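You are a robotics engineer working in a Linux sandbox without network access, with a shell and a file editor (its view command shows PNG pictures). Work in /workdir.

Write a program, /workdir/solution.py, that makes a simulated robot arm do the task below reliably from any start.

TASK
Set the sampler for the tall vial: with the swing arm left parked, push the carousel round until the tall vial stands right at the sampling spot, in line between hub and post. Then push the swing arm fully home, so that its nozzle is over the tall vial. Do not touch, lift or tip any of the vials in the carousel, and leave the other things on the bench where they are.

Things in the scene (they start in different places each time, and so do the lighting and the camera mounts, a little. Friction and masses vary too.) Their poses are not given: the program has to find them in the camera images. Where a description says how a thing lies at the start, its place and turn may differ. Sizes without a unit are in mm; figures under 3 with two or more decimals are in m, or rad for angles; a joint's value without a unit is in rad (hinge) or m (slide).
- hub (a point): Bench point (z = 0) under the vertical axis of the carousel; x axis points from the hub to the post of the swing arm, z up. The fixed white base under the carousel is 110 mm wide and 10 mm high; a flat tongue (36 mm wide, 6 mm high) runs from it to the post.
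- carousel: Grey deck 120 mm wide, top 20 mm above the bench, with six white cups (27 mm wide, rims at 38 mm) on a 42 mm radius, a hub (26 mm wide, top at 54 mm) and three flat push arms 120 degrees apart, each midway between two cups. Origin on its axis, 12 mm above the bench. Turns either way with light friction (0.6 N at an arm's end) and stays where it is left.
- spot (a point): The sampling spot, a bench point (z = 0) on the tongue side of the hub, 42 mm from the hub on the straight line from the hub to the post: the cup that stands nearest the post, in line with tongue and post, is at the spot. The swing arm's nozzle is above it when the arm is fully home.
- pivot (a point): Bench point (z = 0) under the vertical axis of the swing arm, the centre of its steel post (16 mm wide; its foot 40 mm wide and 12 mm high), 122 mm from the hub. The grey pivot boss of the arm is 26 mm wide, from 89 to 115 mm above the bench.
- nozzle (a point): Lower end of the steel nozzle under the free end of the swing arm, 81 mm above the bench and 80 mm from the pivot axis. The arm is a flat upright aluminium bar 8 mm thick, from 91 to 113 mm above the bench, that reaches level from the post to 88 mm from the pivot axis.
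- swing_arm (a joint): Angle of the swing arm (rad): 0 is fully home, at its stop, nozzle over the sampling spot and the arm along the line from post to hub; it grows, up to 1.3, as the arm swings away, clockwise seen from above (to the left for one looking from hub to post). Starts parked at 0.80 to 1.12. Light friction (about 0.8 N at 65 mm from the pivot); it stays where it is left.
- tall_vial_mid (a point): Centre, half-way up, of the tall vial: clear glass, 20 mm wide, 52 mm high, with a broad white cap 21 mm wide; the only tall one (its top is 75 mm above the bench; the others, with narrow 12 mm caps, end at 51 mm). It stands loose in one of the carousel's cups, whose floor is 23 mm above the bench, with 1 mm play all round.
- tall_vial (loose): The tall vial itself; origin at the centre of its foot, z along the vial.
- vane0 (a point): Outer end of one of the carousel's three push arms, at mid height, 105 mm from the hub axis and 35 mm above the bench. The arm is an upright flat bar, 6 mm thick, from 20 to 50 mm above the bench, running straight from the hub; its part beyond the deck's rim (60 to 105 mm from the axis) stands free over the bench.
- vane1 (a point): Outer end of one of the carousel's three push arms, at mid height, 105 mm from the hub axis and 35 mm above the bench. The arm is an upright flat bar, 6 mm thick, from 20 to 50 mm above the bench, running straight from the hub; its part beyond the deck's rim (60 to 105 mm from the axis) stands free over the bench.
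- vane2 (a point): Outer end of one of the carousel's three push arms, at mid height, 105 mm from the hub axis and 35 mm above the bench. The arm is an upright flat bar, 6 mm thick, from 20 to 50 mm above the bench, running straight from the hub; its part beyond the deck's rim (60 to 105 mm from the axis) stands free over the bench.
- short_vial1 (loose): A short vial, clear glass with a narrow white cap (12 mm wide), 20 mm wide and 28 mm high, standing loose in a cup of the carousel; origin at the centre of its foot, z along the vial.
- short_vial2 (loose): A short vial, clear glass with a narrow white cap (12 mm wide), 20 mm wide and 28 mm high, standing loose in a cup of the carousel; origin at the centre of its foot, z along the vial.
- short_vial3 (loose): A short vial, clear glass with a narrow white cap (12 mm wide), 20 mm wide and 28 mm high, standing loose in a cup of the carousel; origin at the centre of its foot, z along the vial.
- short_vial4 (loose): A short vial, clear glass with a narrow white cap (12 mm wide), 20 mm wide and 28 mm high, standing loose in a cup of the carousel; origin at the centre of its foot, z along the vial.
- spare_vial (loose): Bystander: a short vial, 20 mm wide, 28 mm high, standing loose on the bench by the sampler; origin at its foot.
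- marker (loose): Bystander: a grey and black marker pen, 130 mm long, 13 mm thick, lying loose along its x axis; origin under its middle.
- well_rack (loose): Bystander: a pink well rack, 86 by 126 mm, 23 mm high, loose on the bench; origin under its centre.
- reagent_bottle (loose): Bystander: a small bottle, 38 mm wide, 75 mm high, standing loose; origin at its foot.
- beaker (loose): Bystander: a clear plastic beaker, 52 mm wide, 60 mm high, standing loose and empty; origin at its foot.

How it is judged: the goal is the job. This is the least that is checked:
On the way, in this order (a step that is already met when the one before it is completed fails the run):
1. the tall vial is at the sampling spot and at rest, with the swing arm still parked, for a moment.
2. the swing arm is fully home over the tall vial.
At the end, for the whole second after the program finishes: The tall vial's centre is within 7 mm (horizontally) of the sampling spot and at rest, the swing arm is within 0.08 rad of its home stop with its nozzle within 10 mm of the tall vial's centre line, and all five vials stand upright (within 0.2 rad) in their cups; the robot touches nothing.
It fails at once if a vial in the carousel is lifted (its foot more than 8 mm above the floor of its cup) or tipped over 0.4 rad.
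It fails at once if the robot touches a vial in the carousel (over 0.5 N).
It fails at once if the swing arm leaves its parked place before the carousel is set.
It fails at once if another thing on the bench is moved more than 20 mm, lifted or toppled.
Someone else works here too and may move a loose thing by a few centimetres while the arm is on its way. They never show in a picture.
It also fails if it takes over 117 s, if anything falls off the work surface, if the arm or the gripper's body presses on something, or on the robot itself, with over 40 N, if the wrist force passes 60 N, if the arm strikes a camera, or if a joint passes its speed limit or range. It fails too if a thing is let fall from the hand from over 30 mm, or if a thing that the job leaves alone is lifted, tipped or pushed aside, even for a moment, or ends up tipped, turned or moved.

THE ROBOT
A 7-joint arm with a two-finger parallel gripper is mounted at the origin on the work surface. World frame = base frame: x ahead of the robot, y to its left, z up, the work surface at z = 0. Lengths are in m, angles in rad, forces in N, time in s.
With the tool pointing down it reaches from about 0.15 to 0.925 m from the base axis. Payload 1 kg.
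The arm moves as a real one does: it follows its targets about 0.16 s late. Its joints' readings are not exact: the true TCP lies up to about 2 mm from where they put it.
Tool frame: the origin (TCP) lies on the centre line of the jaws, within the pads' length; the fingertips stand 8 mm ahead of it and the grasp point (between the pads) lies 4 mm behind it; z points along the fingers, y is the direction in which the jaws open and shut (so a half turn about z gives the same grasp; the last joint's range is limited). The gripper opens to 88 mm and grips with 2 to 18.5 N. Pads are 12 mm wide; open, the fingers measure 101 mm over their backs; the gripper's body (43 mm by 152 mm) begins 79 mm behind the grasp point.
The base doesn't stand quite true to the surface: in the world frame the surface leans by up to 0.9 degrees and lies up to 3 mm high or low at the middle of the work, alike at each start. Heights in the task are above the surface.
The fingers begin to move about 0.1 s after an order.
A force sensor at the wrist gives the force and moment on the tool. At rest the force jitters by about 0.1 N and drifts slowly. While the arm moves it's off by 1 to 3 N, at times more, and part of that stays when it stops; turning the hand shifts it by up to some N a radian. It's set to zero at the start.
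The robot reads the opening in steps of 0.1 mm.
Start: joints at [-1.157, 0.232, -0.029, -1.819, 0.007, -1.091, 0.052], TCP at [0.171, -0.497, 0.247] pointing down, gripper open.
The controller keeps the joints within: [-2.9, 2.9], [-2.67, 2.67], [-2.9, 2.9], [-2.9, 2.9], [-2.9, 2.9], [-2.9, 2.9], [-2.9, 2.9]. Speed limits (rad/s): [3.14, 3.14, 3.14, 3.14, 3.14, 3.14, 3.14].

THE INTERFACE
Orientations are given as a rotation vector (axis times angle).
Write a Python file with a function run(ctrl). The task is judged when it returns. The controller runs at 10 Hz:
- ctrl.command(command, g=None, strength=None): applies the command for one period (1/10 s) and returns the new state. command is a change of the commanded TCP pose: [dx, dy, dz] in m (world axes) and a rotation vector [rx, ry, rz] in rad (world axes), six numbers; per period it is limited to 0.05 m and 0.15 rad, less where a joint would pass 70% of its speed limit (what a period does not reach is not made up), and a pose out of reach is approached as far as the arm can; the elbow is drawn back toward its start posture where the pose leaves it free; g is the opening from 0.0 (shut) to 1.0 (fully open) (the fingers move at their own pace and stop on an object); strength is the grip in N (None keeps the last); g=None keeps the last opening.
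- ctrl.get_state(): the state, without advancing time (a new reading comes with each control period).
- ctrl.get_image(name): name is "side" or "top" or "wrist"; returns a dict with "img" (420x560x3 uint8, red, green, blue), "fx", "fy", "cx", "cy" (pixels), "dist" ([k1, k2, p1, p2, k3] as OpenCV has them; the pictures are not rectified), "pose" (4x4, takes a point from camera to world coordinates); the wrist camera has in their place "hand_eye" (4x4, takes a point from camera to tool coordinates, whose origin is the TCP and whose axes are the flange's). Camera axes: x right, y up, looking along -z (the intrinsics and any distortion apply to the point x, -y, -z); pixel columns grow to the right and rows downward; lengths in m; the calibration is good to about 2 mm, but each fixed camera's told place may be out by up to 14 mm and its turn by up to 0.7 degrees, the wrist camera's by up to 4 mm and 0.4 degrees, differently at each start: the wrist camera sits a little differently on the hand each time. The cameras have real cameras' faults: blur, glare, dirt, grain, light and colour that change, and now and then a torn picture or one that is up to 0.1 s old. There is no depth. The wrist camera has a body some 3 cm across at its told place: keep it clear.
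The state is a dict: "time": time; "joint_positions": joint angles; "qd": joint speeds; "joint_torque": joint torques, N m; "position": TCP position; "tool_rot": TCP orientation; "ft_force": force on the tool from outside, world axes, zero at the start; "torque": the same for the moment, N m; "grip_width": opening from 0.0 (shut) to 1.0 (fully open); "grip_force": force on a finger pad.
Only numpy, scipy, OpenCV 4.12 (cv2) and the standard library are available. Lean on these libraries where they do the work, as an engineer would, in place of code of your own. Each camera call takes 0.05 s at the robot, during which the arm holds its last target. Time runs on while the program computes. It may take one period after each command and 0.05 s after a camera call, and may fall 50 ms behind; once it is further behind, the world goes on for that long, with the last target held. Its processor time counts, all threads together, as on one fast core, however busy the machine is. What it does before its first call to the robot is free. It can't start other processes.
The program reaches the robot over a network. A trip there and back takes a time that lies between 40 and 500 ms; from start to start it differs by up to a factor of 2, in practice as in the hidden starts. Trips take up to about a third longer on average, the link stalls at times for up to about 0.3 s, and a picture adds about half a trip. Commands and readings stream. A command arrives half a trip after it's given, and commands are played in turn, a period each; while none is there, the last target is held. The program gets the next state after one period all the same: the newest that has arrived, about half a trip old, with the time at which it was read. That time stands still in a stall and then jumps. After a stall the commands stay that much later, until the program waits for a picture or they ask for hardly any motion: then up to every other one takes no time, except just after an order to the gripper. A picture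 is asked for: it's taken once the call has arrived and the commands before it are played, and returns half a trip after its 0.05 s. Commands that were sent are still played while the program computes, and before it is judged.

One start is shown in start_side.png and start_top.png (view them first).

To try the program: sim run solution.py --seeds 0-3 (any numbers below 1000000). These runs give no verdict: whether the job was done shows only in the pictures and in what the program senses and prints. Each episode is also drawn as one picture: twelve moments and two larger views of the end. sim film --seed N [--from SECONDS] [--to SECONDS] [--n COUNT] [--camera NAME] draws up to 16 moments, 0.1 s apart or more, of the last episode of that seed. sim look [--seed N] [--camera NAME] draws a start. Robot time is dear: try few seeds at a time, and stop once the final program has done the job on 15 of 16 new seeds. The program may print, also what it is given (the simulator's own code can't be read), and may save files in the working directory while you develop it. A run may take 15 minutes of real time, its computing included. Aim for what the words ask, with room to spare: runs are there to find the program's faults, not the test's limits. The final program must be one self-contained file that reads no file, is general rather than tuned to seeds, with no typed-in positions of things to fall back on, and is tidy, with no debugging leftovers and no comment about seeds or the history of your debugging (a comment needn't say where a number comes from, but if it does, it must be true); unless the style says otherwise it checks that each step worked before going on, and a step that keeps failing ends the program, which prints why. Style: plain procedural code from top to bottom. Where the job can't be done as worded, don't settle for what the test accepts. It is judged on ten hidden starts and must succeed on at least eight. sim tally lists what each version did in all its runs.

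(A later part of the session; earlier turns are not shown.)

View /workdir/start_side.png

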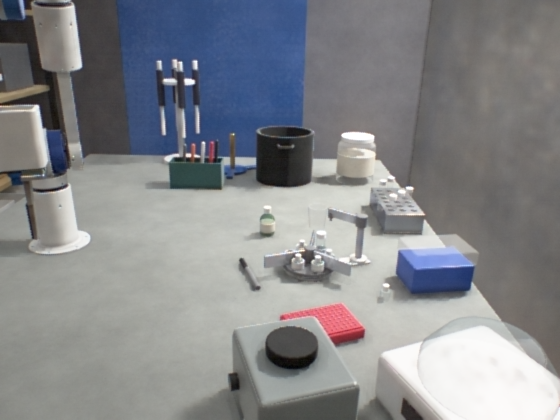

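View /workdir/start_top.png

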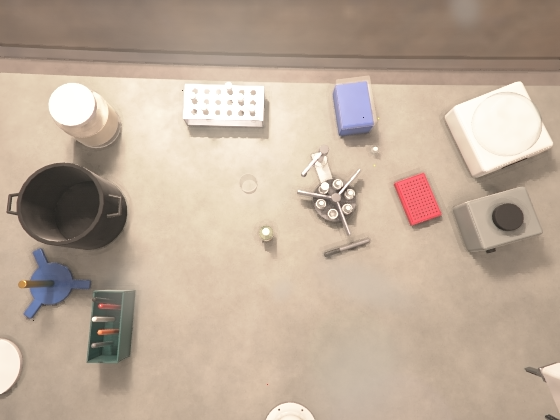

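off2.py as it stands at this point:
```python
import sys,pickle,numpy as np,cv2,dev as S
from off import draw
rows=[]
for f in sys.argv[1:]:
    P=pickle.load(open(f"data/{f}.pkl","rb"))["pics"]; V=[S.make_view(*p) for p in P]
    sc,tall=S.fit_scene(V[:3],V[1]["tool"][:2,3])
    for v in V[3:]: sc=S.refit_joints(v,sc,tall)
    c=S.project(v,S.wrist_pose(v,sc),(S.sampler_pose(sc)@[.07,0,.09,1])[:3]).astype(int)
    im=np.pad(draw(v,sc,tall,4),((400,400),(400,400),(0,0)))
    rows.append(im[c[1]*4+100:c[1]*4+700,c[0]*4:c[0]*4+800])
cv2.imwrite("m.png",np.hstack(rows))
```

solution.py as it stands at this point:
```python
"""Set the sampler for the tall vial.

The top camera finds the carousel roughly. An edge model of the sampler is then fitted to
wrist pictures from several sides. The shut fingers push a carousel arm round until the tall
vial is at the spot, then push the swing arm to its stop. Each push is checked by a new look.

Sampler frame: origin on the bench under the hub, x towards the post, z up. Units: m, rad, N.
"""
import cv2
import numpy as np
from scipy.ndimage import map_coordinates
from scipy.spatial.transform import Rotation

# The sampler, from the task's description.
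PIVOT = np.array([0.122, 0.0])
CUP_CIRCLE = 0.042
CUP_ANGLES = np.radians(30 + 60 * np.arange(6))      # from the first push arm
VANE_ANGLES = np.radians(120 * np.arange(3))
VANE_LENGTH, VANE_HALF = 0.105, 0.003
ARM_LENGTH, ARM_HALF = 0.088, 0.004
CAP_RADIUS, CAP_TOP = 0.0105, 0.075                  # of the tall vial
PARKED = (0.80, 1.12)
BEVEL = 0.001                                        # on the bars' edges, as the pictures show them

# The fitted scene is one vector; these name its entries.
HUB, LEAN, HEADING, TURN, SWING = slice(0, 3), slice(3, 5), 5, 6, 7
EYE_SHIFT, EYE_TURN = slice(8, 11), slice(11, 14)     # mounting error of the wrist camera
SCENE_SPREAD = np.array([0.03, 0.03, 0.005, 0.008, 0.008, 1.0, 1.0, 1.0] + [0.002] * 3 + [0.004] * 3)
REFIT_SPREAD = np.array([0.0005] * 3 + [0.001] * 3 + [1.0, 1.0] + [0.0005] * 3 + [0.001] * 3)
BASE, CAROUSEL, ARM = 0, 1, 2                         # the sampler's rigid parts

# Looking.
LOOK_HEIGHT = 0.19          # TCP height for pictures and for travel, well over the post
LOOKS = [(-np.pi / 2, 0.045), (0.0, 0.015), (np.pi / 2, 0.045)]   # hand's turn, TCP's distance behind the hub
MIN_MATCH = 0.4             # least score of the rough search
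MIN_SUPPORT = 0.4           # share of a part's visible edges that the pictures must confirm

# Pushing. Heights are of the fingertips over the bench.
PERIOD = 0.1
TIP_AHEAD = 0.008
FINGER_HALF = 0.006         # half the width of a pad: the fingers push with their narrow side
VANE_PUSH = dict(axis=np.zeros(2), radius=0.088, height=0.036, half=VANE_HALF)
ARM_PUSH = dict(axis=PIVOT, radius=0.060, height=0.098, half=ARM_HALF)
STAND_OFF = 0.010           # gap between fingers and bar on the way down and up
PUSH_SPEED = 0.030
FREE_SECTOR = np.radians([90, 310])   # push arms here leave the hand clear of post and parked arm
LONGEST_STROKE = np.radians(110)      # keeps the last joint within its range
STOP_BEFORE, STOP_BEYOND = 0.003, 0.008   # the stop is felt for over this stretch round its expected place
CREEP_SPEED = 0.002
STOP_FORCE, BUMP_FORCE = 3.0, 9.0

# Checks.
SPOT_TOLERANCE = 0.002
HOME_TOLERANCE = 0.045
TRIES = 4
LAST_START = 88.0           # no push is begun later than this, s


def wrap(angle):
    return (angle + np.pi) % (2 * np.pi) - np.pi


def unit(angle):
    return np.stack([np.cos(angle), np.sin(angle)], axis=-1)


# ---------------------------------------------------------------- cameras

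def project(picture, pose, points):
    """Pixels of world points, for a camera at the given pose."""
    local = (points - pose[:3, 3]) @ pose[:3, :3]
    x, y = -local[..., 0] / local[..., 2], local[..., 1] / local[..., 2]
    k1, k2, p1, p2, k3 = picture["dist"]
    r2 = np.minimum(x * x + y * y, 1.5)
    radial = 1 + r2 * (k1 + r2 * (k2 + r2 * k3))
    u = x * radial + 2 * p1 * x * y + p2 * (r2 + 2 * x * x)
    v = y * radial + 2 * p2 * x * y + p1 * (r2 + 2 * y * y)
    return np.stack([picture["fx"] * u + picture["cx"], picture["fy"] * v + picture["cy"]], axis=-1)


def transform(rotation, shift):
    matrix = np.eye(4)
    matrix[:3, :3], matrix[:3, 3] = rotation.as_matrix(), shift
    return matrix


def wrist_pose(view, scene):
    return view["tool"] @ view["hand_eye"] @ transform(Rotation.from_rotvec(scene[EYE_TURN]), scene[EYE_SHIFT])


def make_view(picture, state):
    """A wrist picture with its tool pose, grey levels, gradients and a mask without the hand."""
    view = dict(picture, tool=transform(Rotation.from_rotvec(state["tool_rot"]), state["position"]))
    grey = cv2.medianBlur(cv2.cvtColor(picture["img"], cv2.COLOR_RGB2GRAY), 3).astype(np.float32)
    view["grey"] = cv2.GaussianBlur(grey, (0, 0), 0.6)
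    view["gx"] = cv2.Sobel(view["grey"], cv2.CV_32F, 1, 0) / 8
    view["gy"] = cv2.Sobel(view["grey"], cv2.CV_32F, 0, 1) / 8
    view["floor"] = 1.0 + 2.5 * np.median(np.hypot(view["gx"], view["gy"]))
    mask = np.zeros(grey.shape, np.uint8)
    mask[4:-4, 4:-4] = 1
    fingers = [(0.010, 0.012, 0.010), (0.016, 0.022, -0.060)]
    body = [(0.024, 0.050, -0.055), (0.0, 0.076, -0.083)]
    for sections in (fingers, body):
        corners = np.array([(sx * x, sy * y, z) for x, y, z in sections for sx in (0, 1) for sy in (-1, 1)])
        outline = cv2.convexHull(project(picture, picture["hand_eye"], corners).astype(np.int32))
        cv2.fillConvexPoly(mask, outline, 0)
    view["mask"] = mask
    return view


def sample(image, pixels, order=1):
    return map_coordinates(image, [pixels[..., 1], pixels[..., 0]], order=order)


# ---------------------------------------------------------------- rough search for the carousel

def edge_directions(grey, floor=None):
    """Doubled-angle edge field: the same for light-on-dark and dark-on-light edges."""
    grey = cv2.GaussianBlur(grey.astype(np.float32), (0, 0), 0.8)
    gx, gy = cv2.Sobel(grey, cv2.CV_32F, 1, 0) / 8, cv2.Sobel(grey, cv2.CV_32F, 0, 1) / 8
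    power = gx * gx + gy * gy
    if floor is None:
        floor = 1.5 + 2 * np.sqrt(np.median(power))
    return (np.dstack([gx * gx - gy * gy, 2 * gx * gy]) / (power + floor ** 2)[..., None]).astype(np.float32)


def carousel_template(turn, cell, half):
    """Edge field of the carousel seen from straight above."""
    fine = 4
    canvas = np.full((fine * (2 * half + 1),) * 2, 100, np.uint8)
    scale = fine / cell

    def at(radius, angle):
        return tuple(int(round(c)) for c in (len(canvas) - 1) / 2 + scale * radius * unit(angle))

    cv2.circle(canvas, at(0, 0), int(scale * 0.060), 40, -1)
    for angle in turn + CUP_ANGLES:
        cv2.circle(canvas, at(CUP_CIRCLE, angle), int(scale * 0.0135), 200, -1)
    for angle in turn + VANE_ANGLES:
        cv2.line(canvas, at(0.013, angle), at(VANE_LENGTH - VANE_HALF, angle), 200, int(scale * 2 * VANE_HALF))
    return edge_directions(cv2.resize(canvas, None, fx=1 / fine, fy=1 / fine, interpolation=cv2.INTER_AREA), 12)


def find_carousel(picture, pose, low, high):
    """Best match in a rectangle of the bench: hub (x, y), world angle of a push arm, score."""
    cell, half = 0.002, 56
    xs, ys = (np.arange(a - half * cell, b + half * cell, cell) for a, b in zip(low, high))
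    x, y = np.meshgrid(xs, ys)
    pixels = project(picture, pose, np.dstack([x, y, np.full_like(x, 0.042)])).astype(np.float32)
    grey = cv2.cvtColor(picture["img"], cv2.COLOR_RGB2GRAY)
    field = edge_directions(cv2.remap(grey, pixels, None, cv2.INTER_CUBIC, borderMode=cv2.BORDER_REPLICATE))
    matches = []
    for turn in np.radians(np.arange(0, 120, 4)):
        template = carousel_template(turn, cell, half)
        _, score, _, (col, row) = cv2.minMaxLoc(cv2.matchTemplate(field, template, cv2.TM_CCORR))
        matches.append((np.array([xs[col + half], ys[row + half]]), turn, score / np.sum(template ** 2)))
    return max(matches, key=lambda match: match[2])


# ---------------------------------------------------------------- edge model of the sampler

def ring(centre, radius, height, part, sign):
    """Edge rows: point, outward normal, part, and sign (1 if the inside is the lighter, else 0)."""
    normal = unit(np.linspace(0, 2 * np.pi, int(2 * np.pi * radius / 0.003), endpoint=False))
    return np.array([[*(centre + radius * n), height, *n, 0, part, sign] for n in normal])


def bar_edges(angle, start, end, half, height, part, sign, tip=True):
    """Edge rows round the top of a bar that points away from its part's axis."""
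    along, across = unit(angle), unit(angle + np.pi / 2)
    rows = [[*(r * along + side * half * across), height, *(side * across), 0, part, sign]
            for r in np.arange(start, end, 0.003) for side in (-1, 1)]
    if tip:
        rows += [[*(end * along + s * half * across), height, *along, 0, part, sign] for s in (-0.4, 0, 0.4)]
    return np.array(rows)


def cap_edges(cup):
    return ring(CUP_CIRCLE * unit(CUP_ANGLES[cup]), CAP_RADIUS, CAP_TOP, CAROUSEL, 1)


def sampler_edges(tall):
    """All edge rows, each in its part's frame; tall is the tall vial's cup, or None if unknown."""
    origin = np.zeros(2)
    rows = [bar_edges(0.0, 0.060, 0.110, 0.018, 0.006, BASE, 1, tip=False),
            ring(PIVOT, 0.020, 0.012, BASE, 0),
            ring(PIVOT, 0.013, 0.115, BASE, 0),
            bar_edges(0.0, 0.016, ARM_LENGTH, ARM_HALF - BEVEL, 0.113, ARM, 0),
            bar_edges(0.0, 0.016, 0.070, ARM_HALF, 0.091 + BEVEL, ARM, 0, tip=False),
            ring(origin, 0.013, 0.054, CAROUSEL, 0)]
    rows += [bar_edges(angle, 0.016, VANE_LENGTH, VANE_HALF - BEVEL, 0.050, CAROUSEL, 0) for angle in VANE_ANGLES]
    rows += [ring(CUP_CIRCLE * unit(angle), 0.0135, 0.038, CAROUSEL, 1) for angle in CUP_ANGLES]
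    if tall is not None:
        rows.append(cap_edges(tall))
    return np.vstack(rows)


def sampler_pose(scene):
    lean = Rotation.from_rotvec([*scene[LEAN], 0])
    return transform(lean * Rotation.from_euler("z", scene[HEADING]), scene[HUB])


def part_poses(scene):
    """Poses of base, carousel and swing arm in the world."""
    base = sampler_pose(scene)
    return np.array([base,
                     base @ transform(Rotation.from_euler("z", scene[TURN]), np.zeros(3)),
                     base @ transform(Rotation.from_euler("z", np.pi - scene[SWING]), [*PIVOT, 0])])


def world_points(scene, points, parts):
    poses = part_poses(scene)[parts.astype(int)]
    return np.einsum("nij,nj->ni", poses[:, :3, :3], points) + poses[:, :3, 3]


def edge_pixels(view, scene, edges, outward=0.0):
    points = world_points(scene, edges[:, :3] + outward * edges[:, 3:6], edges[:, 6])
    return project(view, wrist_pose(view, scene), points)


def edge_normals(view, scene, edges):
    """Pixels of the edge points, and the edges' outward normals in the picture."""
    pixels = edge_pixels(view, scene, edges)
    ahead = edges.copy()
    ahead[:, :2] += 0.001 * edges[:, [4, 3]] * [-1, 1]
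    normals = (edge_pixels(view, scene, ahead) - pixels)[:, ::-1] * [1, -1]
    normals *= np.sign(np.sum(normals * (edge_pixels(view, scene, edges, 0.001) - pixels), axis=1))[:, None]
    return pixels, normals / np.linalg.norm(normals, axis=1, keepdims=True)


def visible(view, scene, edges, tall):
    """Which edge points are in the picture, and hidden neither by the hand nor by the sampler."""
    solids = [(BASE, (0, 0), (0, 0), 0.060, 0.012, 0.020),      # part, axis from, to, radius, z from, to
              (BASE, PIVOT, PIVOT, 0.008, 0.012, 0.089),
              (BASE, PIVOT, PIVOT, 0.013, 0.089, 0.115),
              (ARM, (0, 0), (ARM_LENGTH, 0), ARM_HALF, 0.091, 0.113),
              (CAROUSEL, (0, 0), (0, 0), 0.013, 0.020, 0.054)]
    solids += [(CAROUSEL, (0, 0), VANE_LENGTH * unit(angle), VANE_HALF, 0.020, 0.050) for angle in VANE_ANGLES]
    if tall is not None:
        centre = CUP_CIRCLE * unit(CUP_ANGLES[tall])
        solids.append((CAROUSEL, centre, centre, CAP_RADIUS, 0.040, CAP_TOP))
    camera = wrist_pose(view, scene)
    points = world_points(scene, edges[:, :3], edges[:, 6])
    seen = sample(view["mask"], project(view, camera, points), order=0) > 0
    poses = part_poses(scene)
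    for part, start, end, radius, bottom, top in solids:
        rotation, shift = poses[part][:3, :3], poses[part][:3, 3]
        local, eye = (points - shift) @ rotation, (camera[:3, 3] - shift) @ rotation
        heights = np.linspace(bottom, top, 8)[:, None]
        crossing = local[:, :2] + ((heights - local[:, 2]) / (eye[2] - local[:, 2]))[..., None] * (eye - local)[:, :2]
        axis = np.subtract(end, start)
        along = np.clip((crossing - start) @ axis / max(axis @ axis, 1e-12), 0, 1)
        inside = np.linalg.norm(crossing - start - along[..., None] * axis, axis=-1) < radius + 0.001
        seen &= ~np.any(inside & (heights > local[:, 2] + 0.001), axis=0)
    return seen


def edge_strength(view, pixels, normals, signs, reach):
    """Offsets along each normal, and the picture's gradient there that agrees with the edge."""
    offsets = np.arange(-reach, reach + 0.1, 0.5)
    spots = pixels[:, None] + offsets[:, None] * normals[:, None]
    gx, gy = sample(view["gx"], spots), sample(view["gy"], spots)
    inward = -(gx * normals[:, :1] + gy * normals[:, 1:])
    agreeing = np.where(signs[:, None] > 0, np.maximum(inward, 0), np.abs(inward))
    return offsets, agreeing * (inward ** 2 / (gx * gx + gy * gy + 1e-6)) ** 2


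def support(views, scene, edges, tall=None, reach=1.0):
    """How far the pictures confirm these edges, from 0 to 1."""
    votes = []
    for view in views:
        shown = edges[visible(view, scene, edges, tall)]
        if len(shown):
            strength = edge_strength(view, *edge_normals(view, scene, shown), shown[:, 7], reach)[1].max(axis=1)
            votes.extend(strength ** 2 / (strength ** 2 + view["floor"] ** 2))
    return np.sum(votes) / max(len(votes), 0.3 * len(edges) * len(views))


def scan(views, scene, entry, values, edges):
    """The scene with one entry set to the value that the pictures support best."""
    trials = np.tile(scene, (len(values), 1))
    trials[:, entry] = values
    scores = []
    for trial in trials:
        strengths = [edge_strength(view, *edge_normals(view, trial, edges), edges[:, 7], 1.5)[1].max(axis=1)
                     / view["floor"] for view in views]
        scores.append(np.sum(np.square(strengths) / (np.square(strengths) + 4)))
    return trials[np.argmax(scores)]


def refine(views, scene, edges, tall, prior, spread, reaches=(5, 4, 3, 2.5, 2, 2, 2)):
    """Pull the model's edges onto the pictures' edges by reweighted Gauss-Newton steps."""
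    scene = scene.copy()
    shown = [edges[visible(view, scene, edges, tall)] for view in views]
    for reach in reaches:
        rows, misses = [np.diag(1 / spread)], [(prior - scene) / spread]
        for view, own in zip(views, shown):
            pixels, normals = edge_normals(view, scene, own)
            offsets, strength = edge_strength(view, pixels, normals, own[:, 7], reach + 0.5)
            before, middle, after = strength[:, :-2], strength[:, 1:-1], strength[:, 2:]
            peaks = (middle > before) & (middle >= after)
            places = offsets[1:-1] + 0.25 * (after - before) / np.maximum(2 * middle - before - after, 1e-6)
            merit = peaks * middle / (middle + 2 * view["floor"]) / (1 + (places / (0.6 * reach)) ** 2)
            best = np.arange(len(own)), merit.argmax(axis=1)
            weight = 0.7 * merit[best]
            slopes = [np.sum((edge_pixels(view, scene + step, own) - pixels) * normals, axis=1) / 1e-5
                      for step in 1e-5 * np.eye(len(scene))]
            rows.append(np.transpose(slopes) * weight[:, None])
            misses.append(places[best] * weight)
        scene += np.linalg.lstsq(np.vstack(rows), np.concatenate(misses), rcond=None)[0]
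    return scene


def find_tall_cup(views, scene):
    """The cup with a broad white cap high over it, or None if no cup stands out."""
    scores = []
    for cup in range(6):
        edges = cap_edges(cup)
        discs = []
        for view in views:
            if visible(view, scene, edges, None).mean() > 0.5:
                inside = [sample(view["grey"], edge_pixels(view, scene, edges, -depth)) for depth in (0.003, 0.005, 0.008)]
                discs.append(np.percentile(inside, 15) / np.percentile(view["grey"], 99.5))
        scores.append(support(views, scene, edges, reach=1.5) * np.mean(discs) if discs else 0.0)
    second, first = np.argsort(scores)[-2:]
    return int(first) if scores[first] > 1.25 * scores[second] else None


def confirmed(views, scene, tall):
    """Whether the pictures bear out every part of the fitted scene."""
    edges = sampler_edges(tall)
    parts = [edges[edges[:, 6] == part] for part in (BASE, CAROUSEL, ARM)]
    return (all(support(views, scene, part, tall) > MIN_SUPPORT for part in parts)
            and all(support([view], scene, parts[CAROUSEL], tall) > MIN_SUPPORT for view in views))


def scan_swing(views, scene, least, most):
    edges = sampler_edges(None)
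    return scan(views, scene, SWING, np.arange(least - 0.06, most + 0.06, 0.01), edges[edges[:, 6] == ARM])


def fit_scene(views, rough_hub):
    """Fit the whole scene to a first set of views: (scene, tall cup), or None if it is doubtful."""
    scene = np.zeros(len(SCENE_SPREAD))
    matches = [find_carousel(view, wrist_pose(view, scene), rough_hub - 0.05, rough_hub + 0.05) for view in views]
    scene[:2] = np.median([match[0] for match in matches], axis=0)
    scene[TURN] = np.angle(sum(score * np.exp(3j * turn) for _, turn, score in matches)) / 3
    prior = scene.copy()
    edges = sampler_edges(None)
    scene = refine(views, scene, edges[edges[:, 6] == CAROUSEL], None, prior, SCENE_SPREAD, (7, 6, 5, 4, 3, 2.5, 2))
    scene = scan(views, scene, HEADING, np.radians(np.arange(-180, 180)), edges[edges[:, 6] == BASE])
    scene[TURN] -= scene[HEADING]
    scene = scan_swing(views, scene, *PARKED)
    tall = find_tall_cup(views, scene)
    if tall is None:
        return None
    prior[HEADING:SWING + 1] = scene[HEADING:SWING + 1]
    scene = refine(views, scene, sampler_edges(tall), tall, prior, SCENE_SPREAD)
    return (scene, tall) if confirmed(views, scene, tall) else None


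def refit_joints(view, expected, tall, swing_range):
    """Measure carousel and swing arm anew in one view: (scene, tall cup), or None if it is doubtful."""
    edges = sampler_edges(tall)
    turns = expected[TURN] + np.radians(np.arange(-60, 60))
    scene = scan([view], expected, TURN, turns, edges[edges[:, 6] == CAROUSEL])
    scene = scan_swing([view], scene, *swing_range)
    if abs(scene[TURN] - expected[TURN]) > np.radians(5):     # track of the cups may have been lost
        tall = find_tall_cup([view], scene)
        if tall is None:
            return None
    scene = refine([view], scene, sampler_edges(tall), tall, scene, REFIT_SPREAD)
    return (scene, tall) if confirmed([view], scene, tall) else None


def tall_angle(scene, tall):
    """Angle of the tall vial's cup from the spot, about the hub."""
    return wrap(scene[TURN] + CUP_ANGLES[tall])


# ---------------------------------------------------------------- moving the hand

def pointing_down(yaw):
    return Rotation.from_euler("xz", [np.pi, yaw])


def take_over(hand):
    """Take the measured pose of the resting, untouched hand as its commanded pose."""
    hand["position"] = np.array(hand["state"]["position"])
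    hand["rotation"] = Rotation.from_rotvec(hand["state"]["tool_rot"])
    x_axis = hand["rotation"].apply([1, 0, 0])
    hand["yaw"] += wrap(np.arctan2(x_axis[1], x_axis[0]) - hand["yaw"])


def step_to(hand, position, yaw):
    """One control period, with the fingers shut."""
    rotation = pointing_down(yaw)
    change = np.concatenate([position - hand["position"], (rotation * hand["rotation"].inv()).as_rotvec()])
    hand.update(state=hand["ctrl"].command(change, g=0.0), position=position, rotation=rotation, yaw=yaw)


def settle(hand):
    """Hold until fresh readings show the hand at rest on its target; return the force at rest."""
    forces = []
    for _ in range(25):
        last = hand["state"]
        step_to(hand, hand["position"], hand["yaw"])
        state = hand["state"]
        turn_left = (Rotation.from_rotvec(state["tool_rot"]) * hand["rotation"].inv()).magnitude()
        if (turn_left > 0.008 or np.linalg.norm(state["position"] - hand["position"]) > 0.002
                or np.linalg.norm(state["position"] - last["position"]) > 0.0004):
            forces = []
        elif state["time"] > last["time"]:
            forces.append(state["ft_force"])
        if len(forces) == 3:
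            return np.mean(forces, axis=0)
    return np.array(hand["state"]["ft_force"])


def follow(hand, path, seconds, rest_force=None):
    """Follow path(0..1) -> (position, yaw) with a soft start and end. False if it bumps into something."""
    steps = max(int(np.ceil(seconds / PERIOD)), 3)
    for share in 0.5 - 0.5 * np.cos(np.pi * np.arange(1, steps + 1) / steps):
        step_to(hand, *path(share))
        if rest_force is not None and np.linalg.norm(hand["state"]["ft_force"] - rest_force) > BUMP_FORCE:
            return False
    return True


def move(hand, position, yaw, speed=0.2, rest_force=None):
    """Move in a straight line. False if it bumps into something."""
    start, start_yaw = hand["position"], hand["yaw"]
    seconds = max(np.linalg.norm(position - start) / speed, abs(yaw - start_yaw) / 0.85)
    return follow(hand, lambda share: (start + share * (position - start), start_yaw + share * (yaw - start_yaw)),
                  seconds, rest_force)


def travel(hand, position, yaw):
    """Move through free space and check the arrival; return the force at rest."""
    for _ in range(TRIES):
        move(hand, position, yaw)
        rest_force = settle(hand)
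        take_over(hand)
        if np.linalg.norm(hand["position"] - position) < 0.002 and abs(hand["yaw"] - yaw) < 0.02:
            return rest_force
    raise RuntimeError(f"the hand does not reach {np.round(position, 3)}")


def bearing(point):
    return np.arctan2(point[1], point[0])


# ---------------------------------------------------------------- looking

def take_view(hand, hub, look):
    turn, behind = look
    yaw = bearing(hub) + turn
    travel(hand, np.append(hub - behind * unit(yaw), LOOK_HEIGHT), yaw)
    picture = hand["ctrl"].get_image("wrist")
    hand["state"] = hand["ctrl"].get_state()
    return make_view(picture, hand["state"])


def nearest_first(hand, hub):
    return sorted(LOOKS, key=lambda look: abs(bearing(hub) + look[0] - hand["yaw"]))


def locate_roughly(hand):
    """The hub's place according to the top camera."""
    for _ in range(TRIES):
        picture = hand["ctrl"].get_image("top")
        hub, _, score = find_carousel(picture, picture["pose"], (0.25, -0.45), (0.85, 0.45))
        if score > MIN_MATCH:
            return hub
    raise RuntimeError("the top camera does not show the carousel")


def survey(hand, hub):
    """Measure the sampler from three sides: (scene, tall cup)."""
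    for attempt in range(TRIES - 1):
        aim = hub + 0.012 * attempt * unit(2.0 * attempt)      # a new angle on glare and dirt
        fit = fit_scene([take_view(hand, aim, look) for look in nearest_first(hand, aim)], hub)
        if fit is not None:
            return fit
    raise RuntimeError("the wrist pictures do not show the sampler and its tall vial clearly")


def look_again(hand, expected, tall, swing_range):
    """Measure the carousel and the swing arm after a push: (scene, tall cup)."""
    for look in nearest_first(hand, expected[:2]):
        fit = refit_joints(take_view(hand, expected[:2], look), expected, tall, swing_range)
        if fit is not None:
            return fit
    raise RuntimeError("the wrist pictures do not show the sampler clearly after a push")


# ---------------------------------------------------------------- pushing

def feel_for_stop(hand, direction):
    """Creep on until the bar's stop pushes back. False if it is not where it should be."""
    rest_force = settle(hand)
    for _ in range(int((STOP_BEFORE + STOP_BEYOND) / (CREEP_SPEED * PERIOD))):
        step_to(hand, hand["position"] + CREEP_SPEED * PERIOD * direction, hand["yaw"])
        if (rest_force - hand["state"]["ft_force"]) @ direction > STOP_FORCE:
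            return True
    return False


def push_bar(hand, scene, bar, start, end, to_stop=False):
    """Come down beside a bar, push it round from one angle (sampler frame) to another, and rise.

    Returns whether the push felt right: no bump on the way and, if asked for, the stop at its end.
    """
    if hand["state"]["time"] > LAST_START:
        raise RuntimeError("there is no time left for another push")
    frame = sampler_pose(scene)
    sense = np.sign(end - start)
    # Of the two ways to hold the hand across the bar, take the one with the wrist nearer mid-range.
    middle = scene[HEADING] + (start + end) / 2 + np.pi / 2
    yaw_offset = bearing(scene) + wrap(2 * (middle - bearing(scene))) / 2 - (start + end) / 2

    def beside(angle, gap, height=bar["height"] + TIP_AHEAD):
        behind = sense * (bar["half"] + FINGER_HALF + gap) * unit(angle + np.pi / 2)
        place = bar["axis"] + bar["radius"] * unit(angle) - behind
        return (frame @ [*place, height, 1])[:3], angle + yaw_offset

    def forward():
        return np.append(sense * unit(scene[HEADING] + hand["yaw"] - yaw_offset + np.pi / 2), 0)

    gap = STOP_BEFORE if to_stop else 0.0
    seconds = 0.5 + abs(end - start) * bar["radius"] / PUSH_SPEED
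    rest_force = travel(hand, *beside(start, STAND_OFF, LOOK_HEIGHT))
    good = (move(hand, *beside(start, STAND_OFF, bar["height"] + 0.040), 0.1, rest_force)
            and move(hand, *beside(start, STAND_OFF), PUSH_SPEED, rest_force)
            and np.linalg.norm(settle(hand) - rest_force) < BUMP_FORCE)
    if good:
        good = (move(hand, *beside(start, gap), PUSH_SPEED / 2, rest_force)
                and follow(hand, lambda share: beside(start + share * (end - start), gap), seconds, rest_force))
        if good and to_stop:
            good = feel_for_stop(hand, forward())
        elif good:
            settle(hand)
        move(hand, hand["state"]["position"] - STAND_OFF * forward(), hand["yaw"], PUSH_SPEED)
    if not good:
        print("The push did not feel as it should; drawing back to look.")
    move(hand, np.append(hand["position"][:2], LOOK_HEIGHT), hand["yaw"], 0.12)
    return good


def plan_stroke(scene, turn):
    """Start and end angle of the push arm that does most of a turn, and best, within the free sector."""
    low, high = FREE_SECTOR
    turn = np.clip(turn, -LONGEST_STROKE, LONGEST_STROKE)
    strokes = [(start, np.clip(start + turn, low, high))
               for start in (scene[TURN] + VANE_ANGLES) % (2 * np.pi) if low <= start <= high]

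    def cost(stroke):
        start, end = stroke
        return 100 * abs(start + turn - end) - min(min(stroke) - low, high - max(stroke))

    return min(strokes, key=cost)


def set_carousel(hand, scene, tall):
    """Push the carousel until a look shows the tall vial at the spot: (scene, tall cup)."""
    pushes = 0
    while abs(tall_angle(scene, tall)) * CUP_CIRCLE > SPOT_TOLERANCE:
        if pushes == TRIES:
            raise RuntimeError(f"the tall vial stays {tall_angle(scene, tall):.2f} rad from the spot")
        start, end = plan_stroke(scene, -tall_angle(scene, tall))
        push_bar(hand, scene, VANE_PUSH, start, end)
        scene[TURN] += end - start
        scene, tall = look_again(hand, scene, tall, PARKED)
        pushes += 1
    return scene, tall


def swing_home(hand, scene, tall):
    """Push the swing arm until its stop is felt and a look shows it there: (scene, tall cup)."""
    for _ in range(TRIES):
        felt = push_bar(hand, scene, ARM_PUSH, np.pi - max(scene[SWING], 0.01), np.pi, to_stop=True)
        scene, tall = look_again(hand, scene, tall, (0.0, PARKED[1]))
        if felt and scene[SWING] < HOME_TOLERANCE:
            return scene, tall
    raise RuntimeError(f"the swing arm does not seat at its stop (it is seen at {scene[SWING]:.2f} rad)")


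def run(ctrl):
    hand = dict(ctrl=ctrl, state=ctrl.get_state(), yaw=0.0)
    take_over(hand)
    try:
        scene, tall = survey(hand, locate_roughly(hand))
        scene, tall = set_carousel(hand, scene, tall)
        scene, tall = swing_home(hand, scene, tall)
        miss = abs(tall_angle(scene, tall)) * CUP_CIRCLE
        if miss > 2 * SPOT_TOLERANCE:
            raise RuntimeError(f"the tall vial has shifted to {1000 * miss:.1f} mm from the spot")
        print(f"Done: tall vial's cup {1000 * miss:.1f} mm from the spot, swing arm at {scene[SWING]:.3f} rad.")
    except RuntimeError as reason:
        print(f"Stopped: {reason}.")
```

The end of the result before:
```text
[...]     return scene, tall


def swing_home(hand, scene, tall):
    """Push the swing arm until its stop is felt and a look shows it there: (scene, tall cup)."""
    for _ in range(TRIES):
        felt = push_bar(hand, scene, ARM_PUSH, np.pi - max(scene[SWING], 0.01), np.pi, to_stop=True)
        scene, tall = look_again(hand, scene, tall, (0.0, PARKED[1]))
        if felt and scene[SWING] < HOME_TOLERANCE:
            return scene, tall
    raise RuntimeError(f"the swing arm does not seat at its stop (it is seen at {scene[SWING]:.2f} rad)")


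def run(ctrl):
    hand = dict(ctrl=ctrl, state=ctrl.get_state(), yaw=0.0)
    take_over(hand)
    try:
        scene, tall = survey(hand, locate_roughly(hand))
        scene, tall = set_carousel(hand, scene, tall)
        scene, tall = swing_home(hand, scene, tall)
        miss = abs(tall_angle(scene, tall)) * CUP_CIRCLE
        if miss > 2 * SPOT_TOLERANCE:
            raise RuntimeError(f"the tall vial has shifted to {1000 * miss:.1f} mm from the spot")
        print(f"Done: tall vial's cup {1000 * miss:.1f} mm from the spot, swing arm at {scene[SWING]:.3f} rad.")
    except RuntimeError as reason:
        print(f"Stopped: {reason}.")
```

```bash
cd /workdir; python3 - <<'E'
s=open("solution.py").read()
def rep(a,b):
    global s
    assert s.count(a)==1,a
    s=s.replace(a,b)
a=s.index("    local = (points - pose"); b=s.index("def transform")
s=s[:a]+'''    local = (points.reshape(-1, 3) - pose[:3, 3]) @ pose[:3, :3] * [1, -1, -1]
    rays = np.clip(local / local[:, 2:], -1.1, 1.1)     # far outside the picture the lens model folds back
    matrix = np.array([[picture["fx"], 0, picture["cx"]], [0, picture["fy"], picture["cy"]], [0, 0, 1]])
    pixels = cv2.projectPoints(rays, np.zeros(3), np.zeros(3), matrix, np.array(picture["dist"], float))[0]
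    return pixels.reshape(*points.shape[:-1], 2)


'''+s[b:]
rep("(0.25, -0.45), (0.85, 0.45))","*WORKSPACE)")
rep("# Looking.\n","# Looking.\nWORKSPACE = (0.25, -0.45), (0.85, 0.45)     # corners of the part of the bench that is searched\n")
rep('''                inside = [sample(view["grey"], edge_pixels(view, scene, edges, -depth)) for depth in (0.003, 0.005, 0.008)]
''','''                inside = [sample(view["grey"], edge_pixels(view, scene, edges, -depth))
                          for depth in (0.003, 0.005, 0.008)]
''')
rep("PARKED = (0.80, 1.12)\n","PARKED = (0.80, 1.12)                                # range of the swing arm's angle at the start\n")
rep("            pixels, normals = edge_normals(view, scene, own)\n","            if len(own) == 0:\n                continue\n            pixels, normals = edge_normals(view, scene, own)\n")
rep("EYE_TURN = slice(8, 11), slice(11, 14)     # mounting error of the wrist camera\n","EYE_TURN = slice(8, 11), slice(11, 14)     # mounting error of the wrist camera\n# How far each entry is expected to lie from its first guess, in the first fit and in later ones.\n")
open("solution.py","w").write(s)
E
python3 - <<'E'
import pickle,numpy as np,time,solution as S,dev
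for f in ("r_534_-84","r_577_-48"):
    P=pickle.load(open(f"data/{f}.pkl","rb"))["pics"]
    for M in (S,dev):
        t=time.process_time();V=[M.make_view(*p) for p in P]; sc,tall=M.fit_scene(V[:3],V[1]["tool"][:2,3]); print(np.round(sc[:8],4),tall,round(time.process_time()-t,1))
E
sim run solution.py --seeds 100-107
```

```text
[ 0.5153 -0.1278  0.0015  0.0016  0.0004 -0.6422  1.1299  1.0141] 0 9.4
tall [0.95 0.14 0.27 0.32 0.4  0.42]
support [0.88 0.97 0.96] [0.98 0.97 0.97] [ 515.3 -127.8    1.5] [  0.09   0.02 -36.8   64.74  58.11] [-1.5  2.6  0.6] 0
[ 0.5153 -0.1278  0.0015  0.0016  0.0004 -0.6422  1.1299  1.0141] 0 7.5
[ 0.561  -0.1024  0.001  -0.0025  0.005   0.1129 -1.0479  1.0423] 5 9.9
tall [0.31 0.25 0.15 0.09 0.18 0.92]
support [0.85 0.96 0.92] [0.96 0.95 0.96] [ 561.  -102.4    1. ] [ -0.14   0.29   6.47 -60.04  59.72] [-1.1  2.8  0.7] 5
[ 0.561  -0.1024  0.001  -0.0025  0.005   0.1129 -1.0479  1.0423] 5 7.4
seed 100: ran (49.79 s, 3.04 s of it while the program computed)
  peaks (forces smoothed over 0.04 s; joint_speed as a share of its limit): {'wrist_N': 5.62, 'joint_speed': 0.41}
  printed:
    Done: tall vial's cup 0.5 mm from the spot, swing arm at -0.006 rad.
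seed 101: ran (45.27 s, 3.17 s of it while the program computed)
  peaks (forces smoothed over 0.04 s; joint_speed as a share of its limit): {'wrist_N': 6.7, 'joint_speed': 0.41}
  printed:
    Done: tall vial's cup 0.0 mm from the spot, swing arm at 0.001 rad.
seed 102: ran (45.56 s, 2.97 s of it while the program computed)
  peaks (forces smoothed over 0.04 s; joint_speed as a share of its limit): {'wrist_N': 5.74, 'joint_speed': 0.4}
  printed:
    Done: tall vial's cup 0.3 mm from the spot, swing arm at -0.005 rad.
seed 103: ran (44.97 s, 3.12 s of it while the program computed)
  peaks (forces smoothed over 0.04 s; joint_speed as a share of its limit): {'wrist_N': 5.65, 'joint_speed': 0.44}
  printed:
    Done: tall vial's cup 0.6 mm from the spot, swing arm at -0.003 rad.
seed 104: ran (47.98 s, 3.82 s of it while the program computed)
  peaks (forces smoothed over 0.04 s; joint_speed as a share of its limit): {'wrist_N': 5.4, 'joint_speed': 0.41}
  printed:
    Done: tall vial's cup 0.3 mm from the spot, swing arm at 0.003 rad.
seed 105: ran (47.22 s, 2.47 s of it while the program computed)
  peaks (forces smoothed over 0.04 s; joint_speed as a share of its limit): {'wrist_N': 5.01, 'joint_speed': 0.41}
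  printed:
    Done: tall vial's cup 0.0 mm from the spot, swing arm at 0.003 rad.
seed 106: ran (42.01 s, 3.74 s of it while the program computed)
  peaks (forces smoothed over 0.04 s; joint_speed as a share of its limit): {'wrist_N': 5.47, 'joint_speed': 0.46}
  printed:
    Done: tall vial's cup 0.8 mm from the spot, swing arm at 0.003 rad.
seed 107: ran (44.58 s, 2.53 s of it while the program computed)
  peaks (forces smoothed over 0.04 s; joint_speed as a share of its limit): {'wrist_N': 6.5, 'joint_speed': 0.41}
  printed:
    Done: tall vial's cup 0.5 mm from the spot, swing arm at -0.008 rad.
seed 100 drawn, picture: /workdir/pics/film_20_100.png
seed 101 drawn, picture: /workdir/pics/film_20_101.png
seed 102 drawn, picture: /workdir/pics/film_20_102.png
seed 103 drawn, picture: /workdir/pics/film_20_103.png
seed 104 drawn, picture: /workdir/pics/film_20_104.png
seed 105 drawn, picture: /workdir/pics/film_20_105.png
seed 106 drawn, picture: /workdir/pics/film_20_106.png
seed 107 drawn, picture: /workdir/pics/film_20_107.png
8 run
```

```bash
cd /workdir; sim run solution.py --seeds 108-115 | grep -v drawn; for s in $(seq 100 115); do cp $(sim look --seed $s --camera top | awk '{print $2}') data/t_$s.png; done; python3 - <<'E'
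import cv2,numpy as np,glob
F=[cv2.imread(glob.glob(f"pics/film_*_{s}.png")[0]) for s in range(100,116)]
W=[f[675:1025,60:540] for f in F]
cv2.imwrite("m.png",np.vstack([np.hstack(W[i:i+4]) for i in range(0,16,4)]))
T=[]
for s,f in zip(range(100,116),F):
    a=cv2.resize(cv2.imread(f"data/t_{s}.png"),(600,450)); b=f[675:,600:]
    n=lambda x:(lambda g:np.clip(128+160*(g/cv2.GaussianBlur(g,(0,0),20)-1),0,255))(cv2.cvtColor(x,cv2.COLOR_BGR2GRAY).astype('f4')+1)
    T.append(cv2.resize(np.dstack([n(b),n(b),n(a)])[100:340,150:470].astype('u1'),None,fx=1.5,fy=1.5))
cv2.imwrite("m2.png",np.vstack([np.hstack(T[i:i+4]) for i in range(0,16,4)]))
E
sim tally solution.py
```

View /workdir/m.png

View /workdir/m2.png

```text
seed 108: ran (49.08 s, 4.9 s of it while the program computed)
  peaks (forces smoothed over 0.04 s; joint_speed as a share of its limit): {'wrist_N': 5.63, 'joint_speed': 0.42}
  printed:
    Done: tall vial's cup 0.2 mm from the spot, swing arm at 0.002 rad.
seed 109: ran (51.25 s, 5.22 s of it while the program computed)
  peaks (forces smoothed over 0.04 s; joint_speed as a share of its limit): {'wrist_N': 5.58, 'joint_speed': 0.43}
  printed:
    Done: tall vial's cup 0.4 mm from the spot, swing arm at -0.009 rad.
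seed 110: ran (49.63 s, 3.56 s of it while the program computed)
  peaks (forces smoothed over 0.04 s; joint_speed as a share of its limit): {'wrist_N': 5.5, 'joint_speed': 0.41}
  printed:
    Done: tall vial's cup 0.3 mm from the spot, swing arm at 0.009 rad.
seed 111: ran (45.54 s, 2.92 s of it while the program computed)
  peaks (forces smoothed over 0.04 s; joint_speed as a share of its limit): {'wrist_N': 5.31, 'joint_speed': 0.41}
  printed:
    Done: tall vial's cup 0.1 mm from the spot, swing arm at -0.003 rad.
seed 112: ran (45.01 s, 2.92 s of it while the program computed)
  peaks (forces smoothed over 0.04 s; joint_speed as a share of its limit): {'wrist_N': 5.77, 'joint_speed': 0.42}
  printed:
    Done: tall vial's cup 0.2 mm from the spot, swing arm at 0.005 rad.
seed 113: ran (46.23 s, 2.84 s of it while the program computed)
  peaks (forces smoothed over 0.04 s; joint_speed as a share of its limit): {'wrist_N': 5.42, 'joint_speed': 0.41}
  printed:
    Done: tall vial's cup 0.6 mm from the spot, swing arm at 0.003 rad.
seed 114: ran (47.78 s, 3.12 s of it while the program computed)
  peaks (forces smoothed over 0.04 s; joint_speed as a share of its limit): {'wrist_N': 6.68, 'joint_speed': 0.42}
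  printed:
    Done: tall vial's cup 0.0 mm from the spot, swing arm at -0.006 rad.
seed 115: ran (45.8 s, 2.74 s of it while the program computed)
  peaks (forces smoothed over 0.04 s; joint_speed as a share of its limit): {'wrist_N': 6.62, 'joint_speed': 0.42}
  printed:
    Done: tall vial's cup 0.1 mm from the spot, swing arm at -0.002 rad.
8 run
version 1, probe0.py: 1 runs, on seeds 0; peak wrist force 0 N, highest fall 0 mm, largest shift of a thing to be left alone 0 mm
version 2, probe1.py: 3 runs, on seeds 4-5,11; peak wrist force 0 N, highest fall 0 mm, largest shift of a thing to be left alone 0 mm
version 3, dev.py: 2 runs, on seeds 4-5; peak wrist force 7 N, highest fall 0 mm, largest shift of a thing to be left alone 0 mm
version 4, dev.py: 5 runs, on seeds 0,24,28-29,38; peak wrist force 7 N, highest fall 0 mm, largest shift of a thing to be left alone 0 mm
version 5, fault.py: 1 runs, on seeds 3; peak wrist force 5 N, highest fall 0 mm, largest shift of a thing to be left alone 0 mm
version 6, solution.py as it stands: 16 runs, on seeds 100-115; peak wrist force 7 N, highest fall 0 mm, largest shift of a thing to be left alone 0 mm
```

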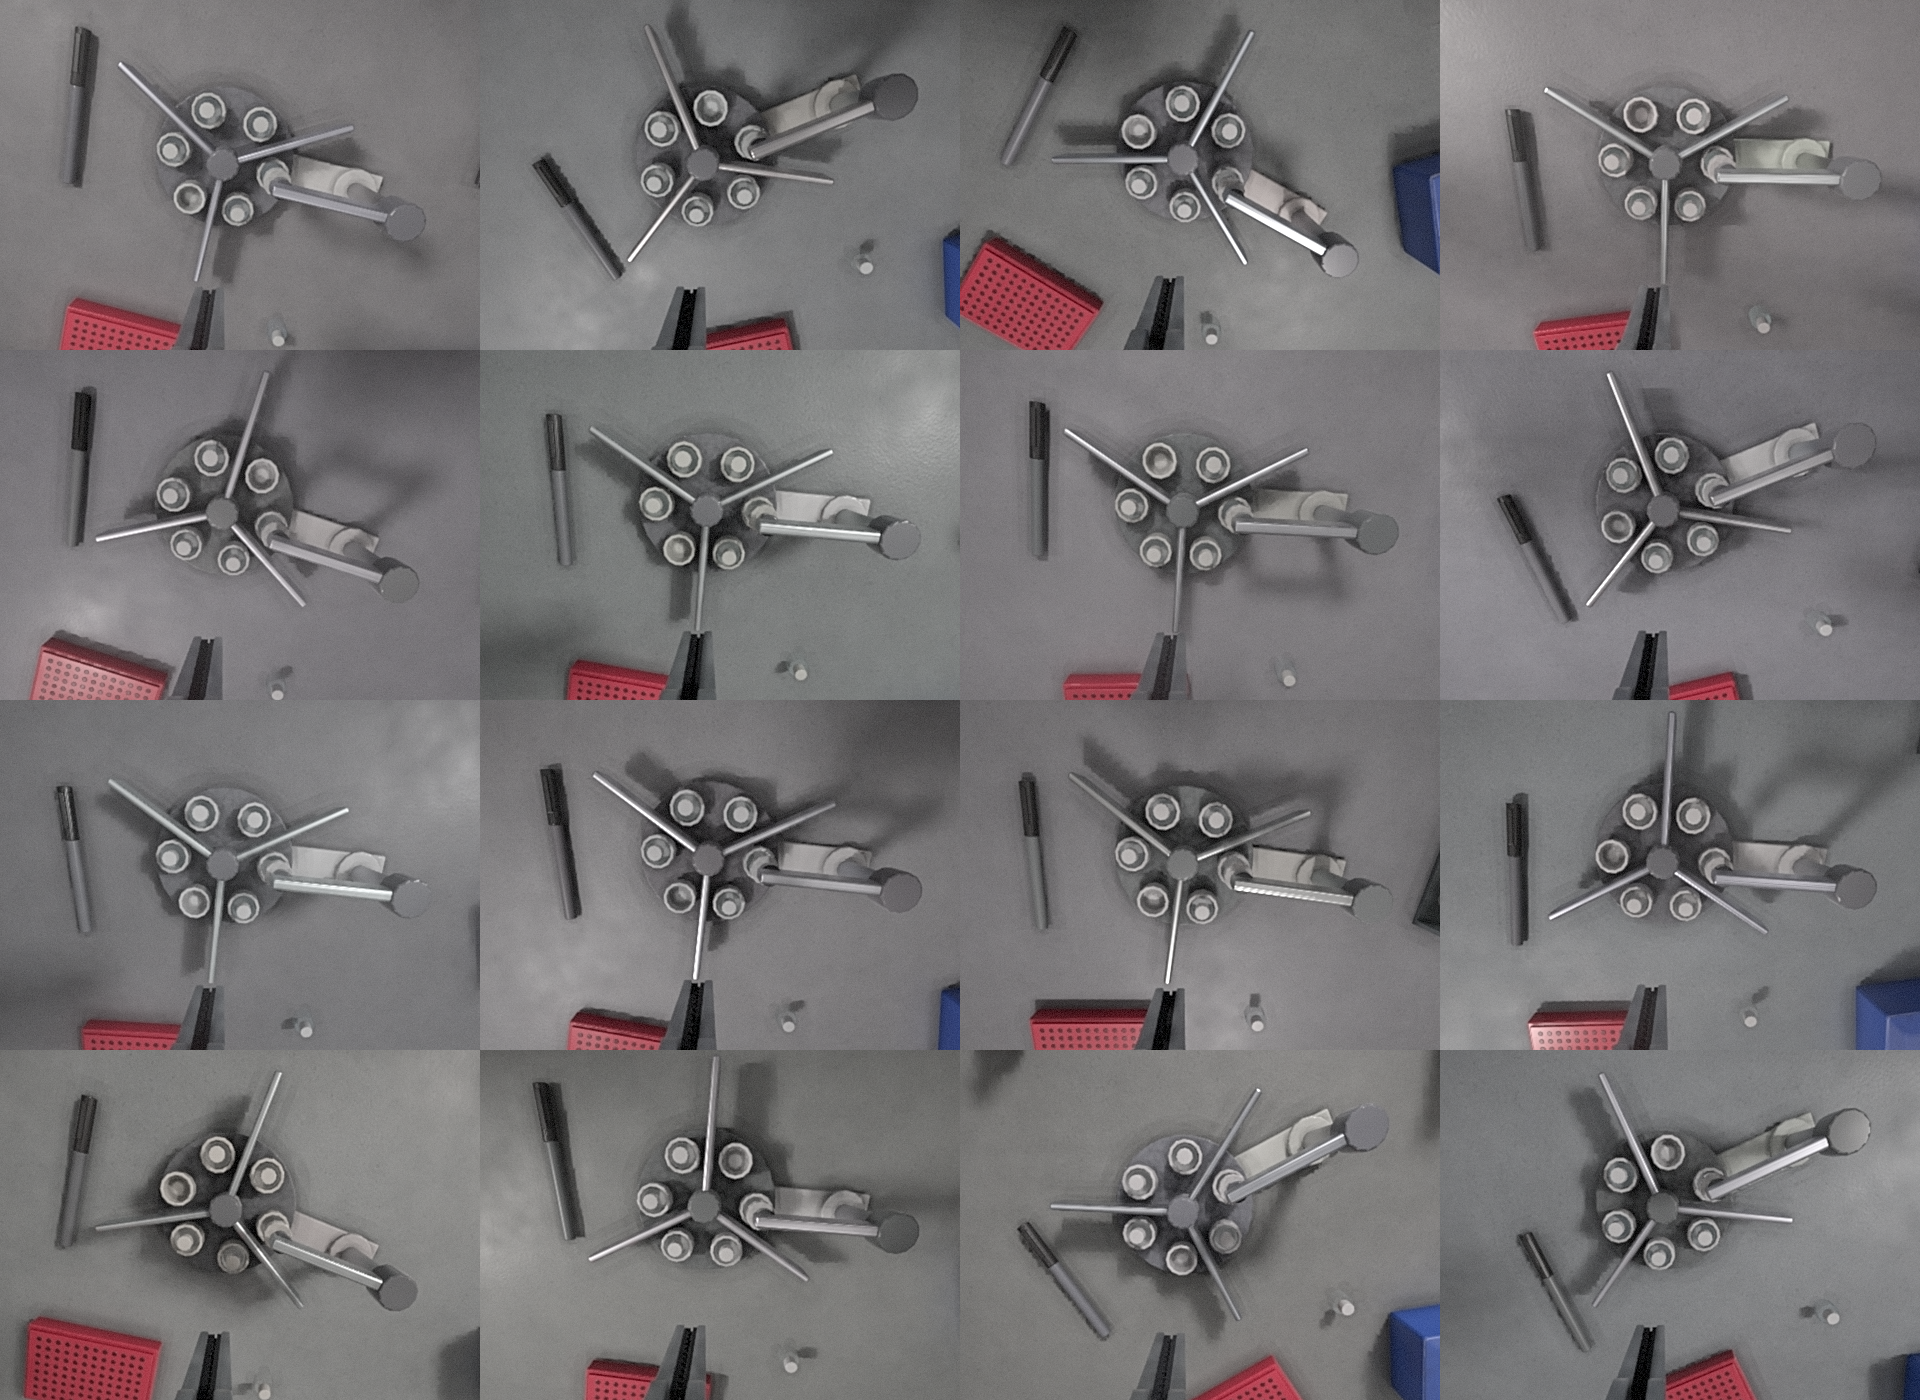

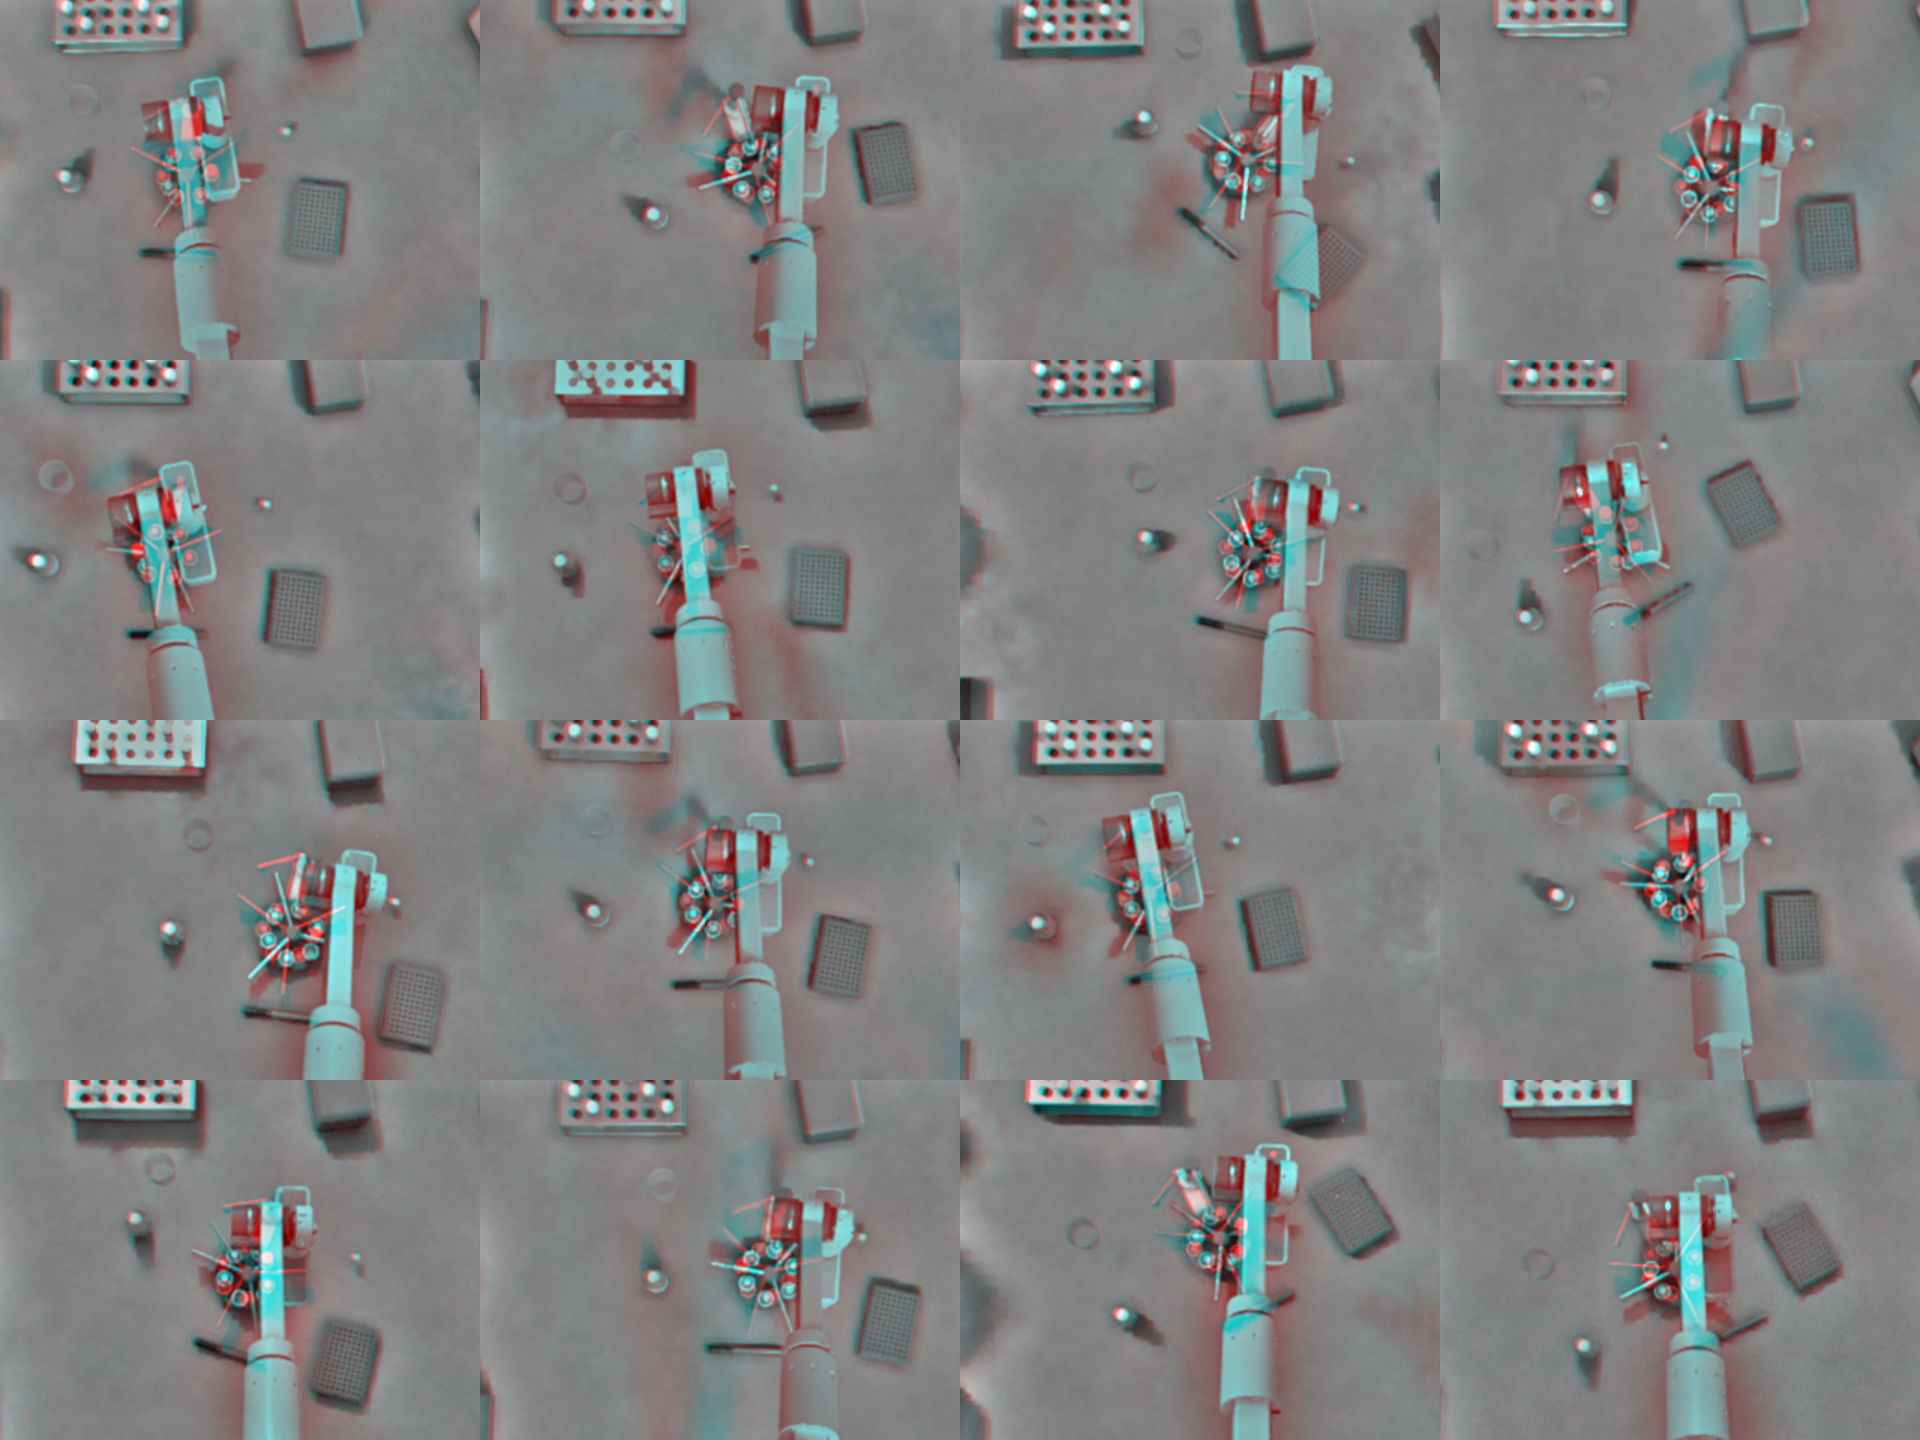

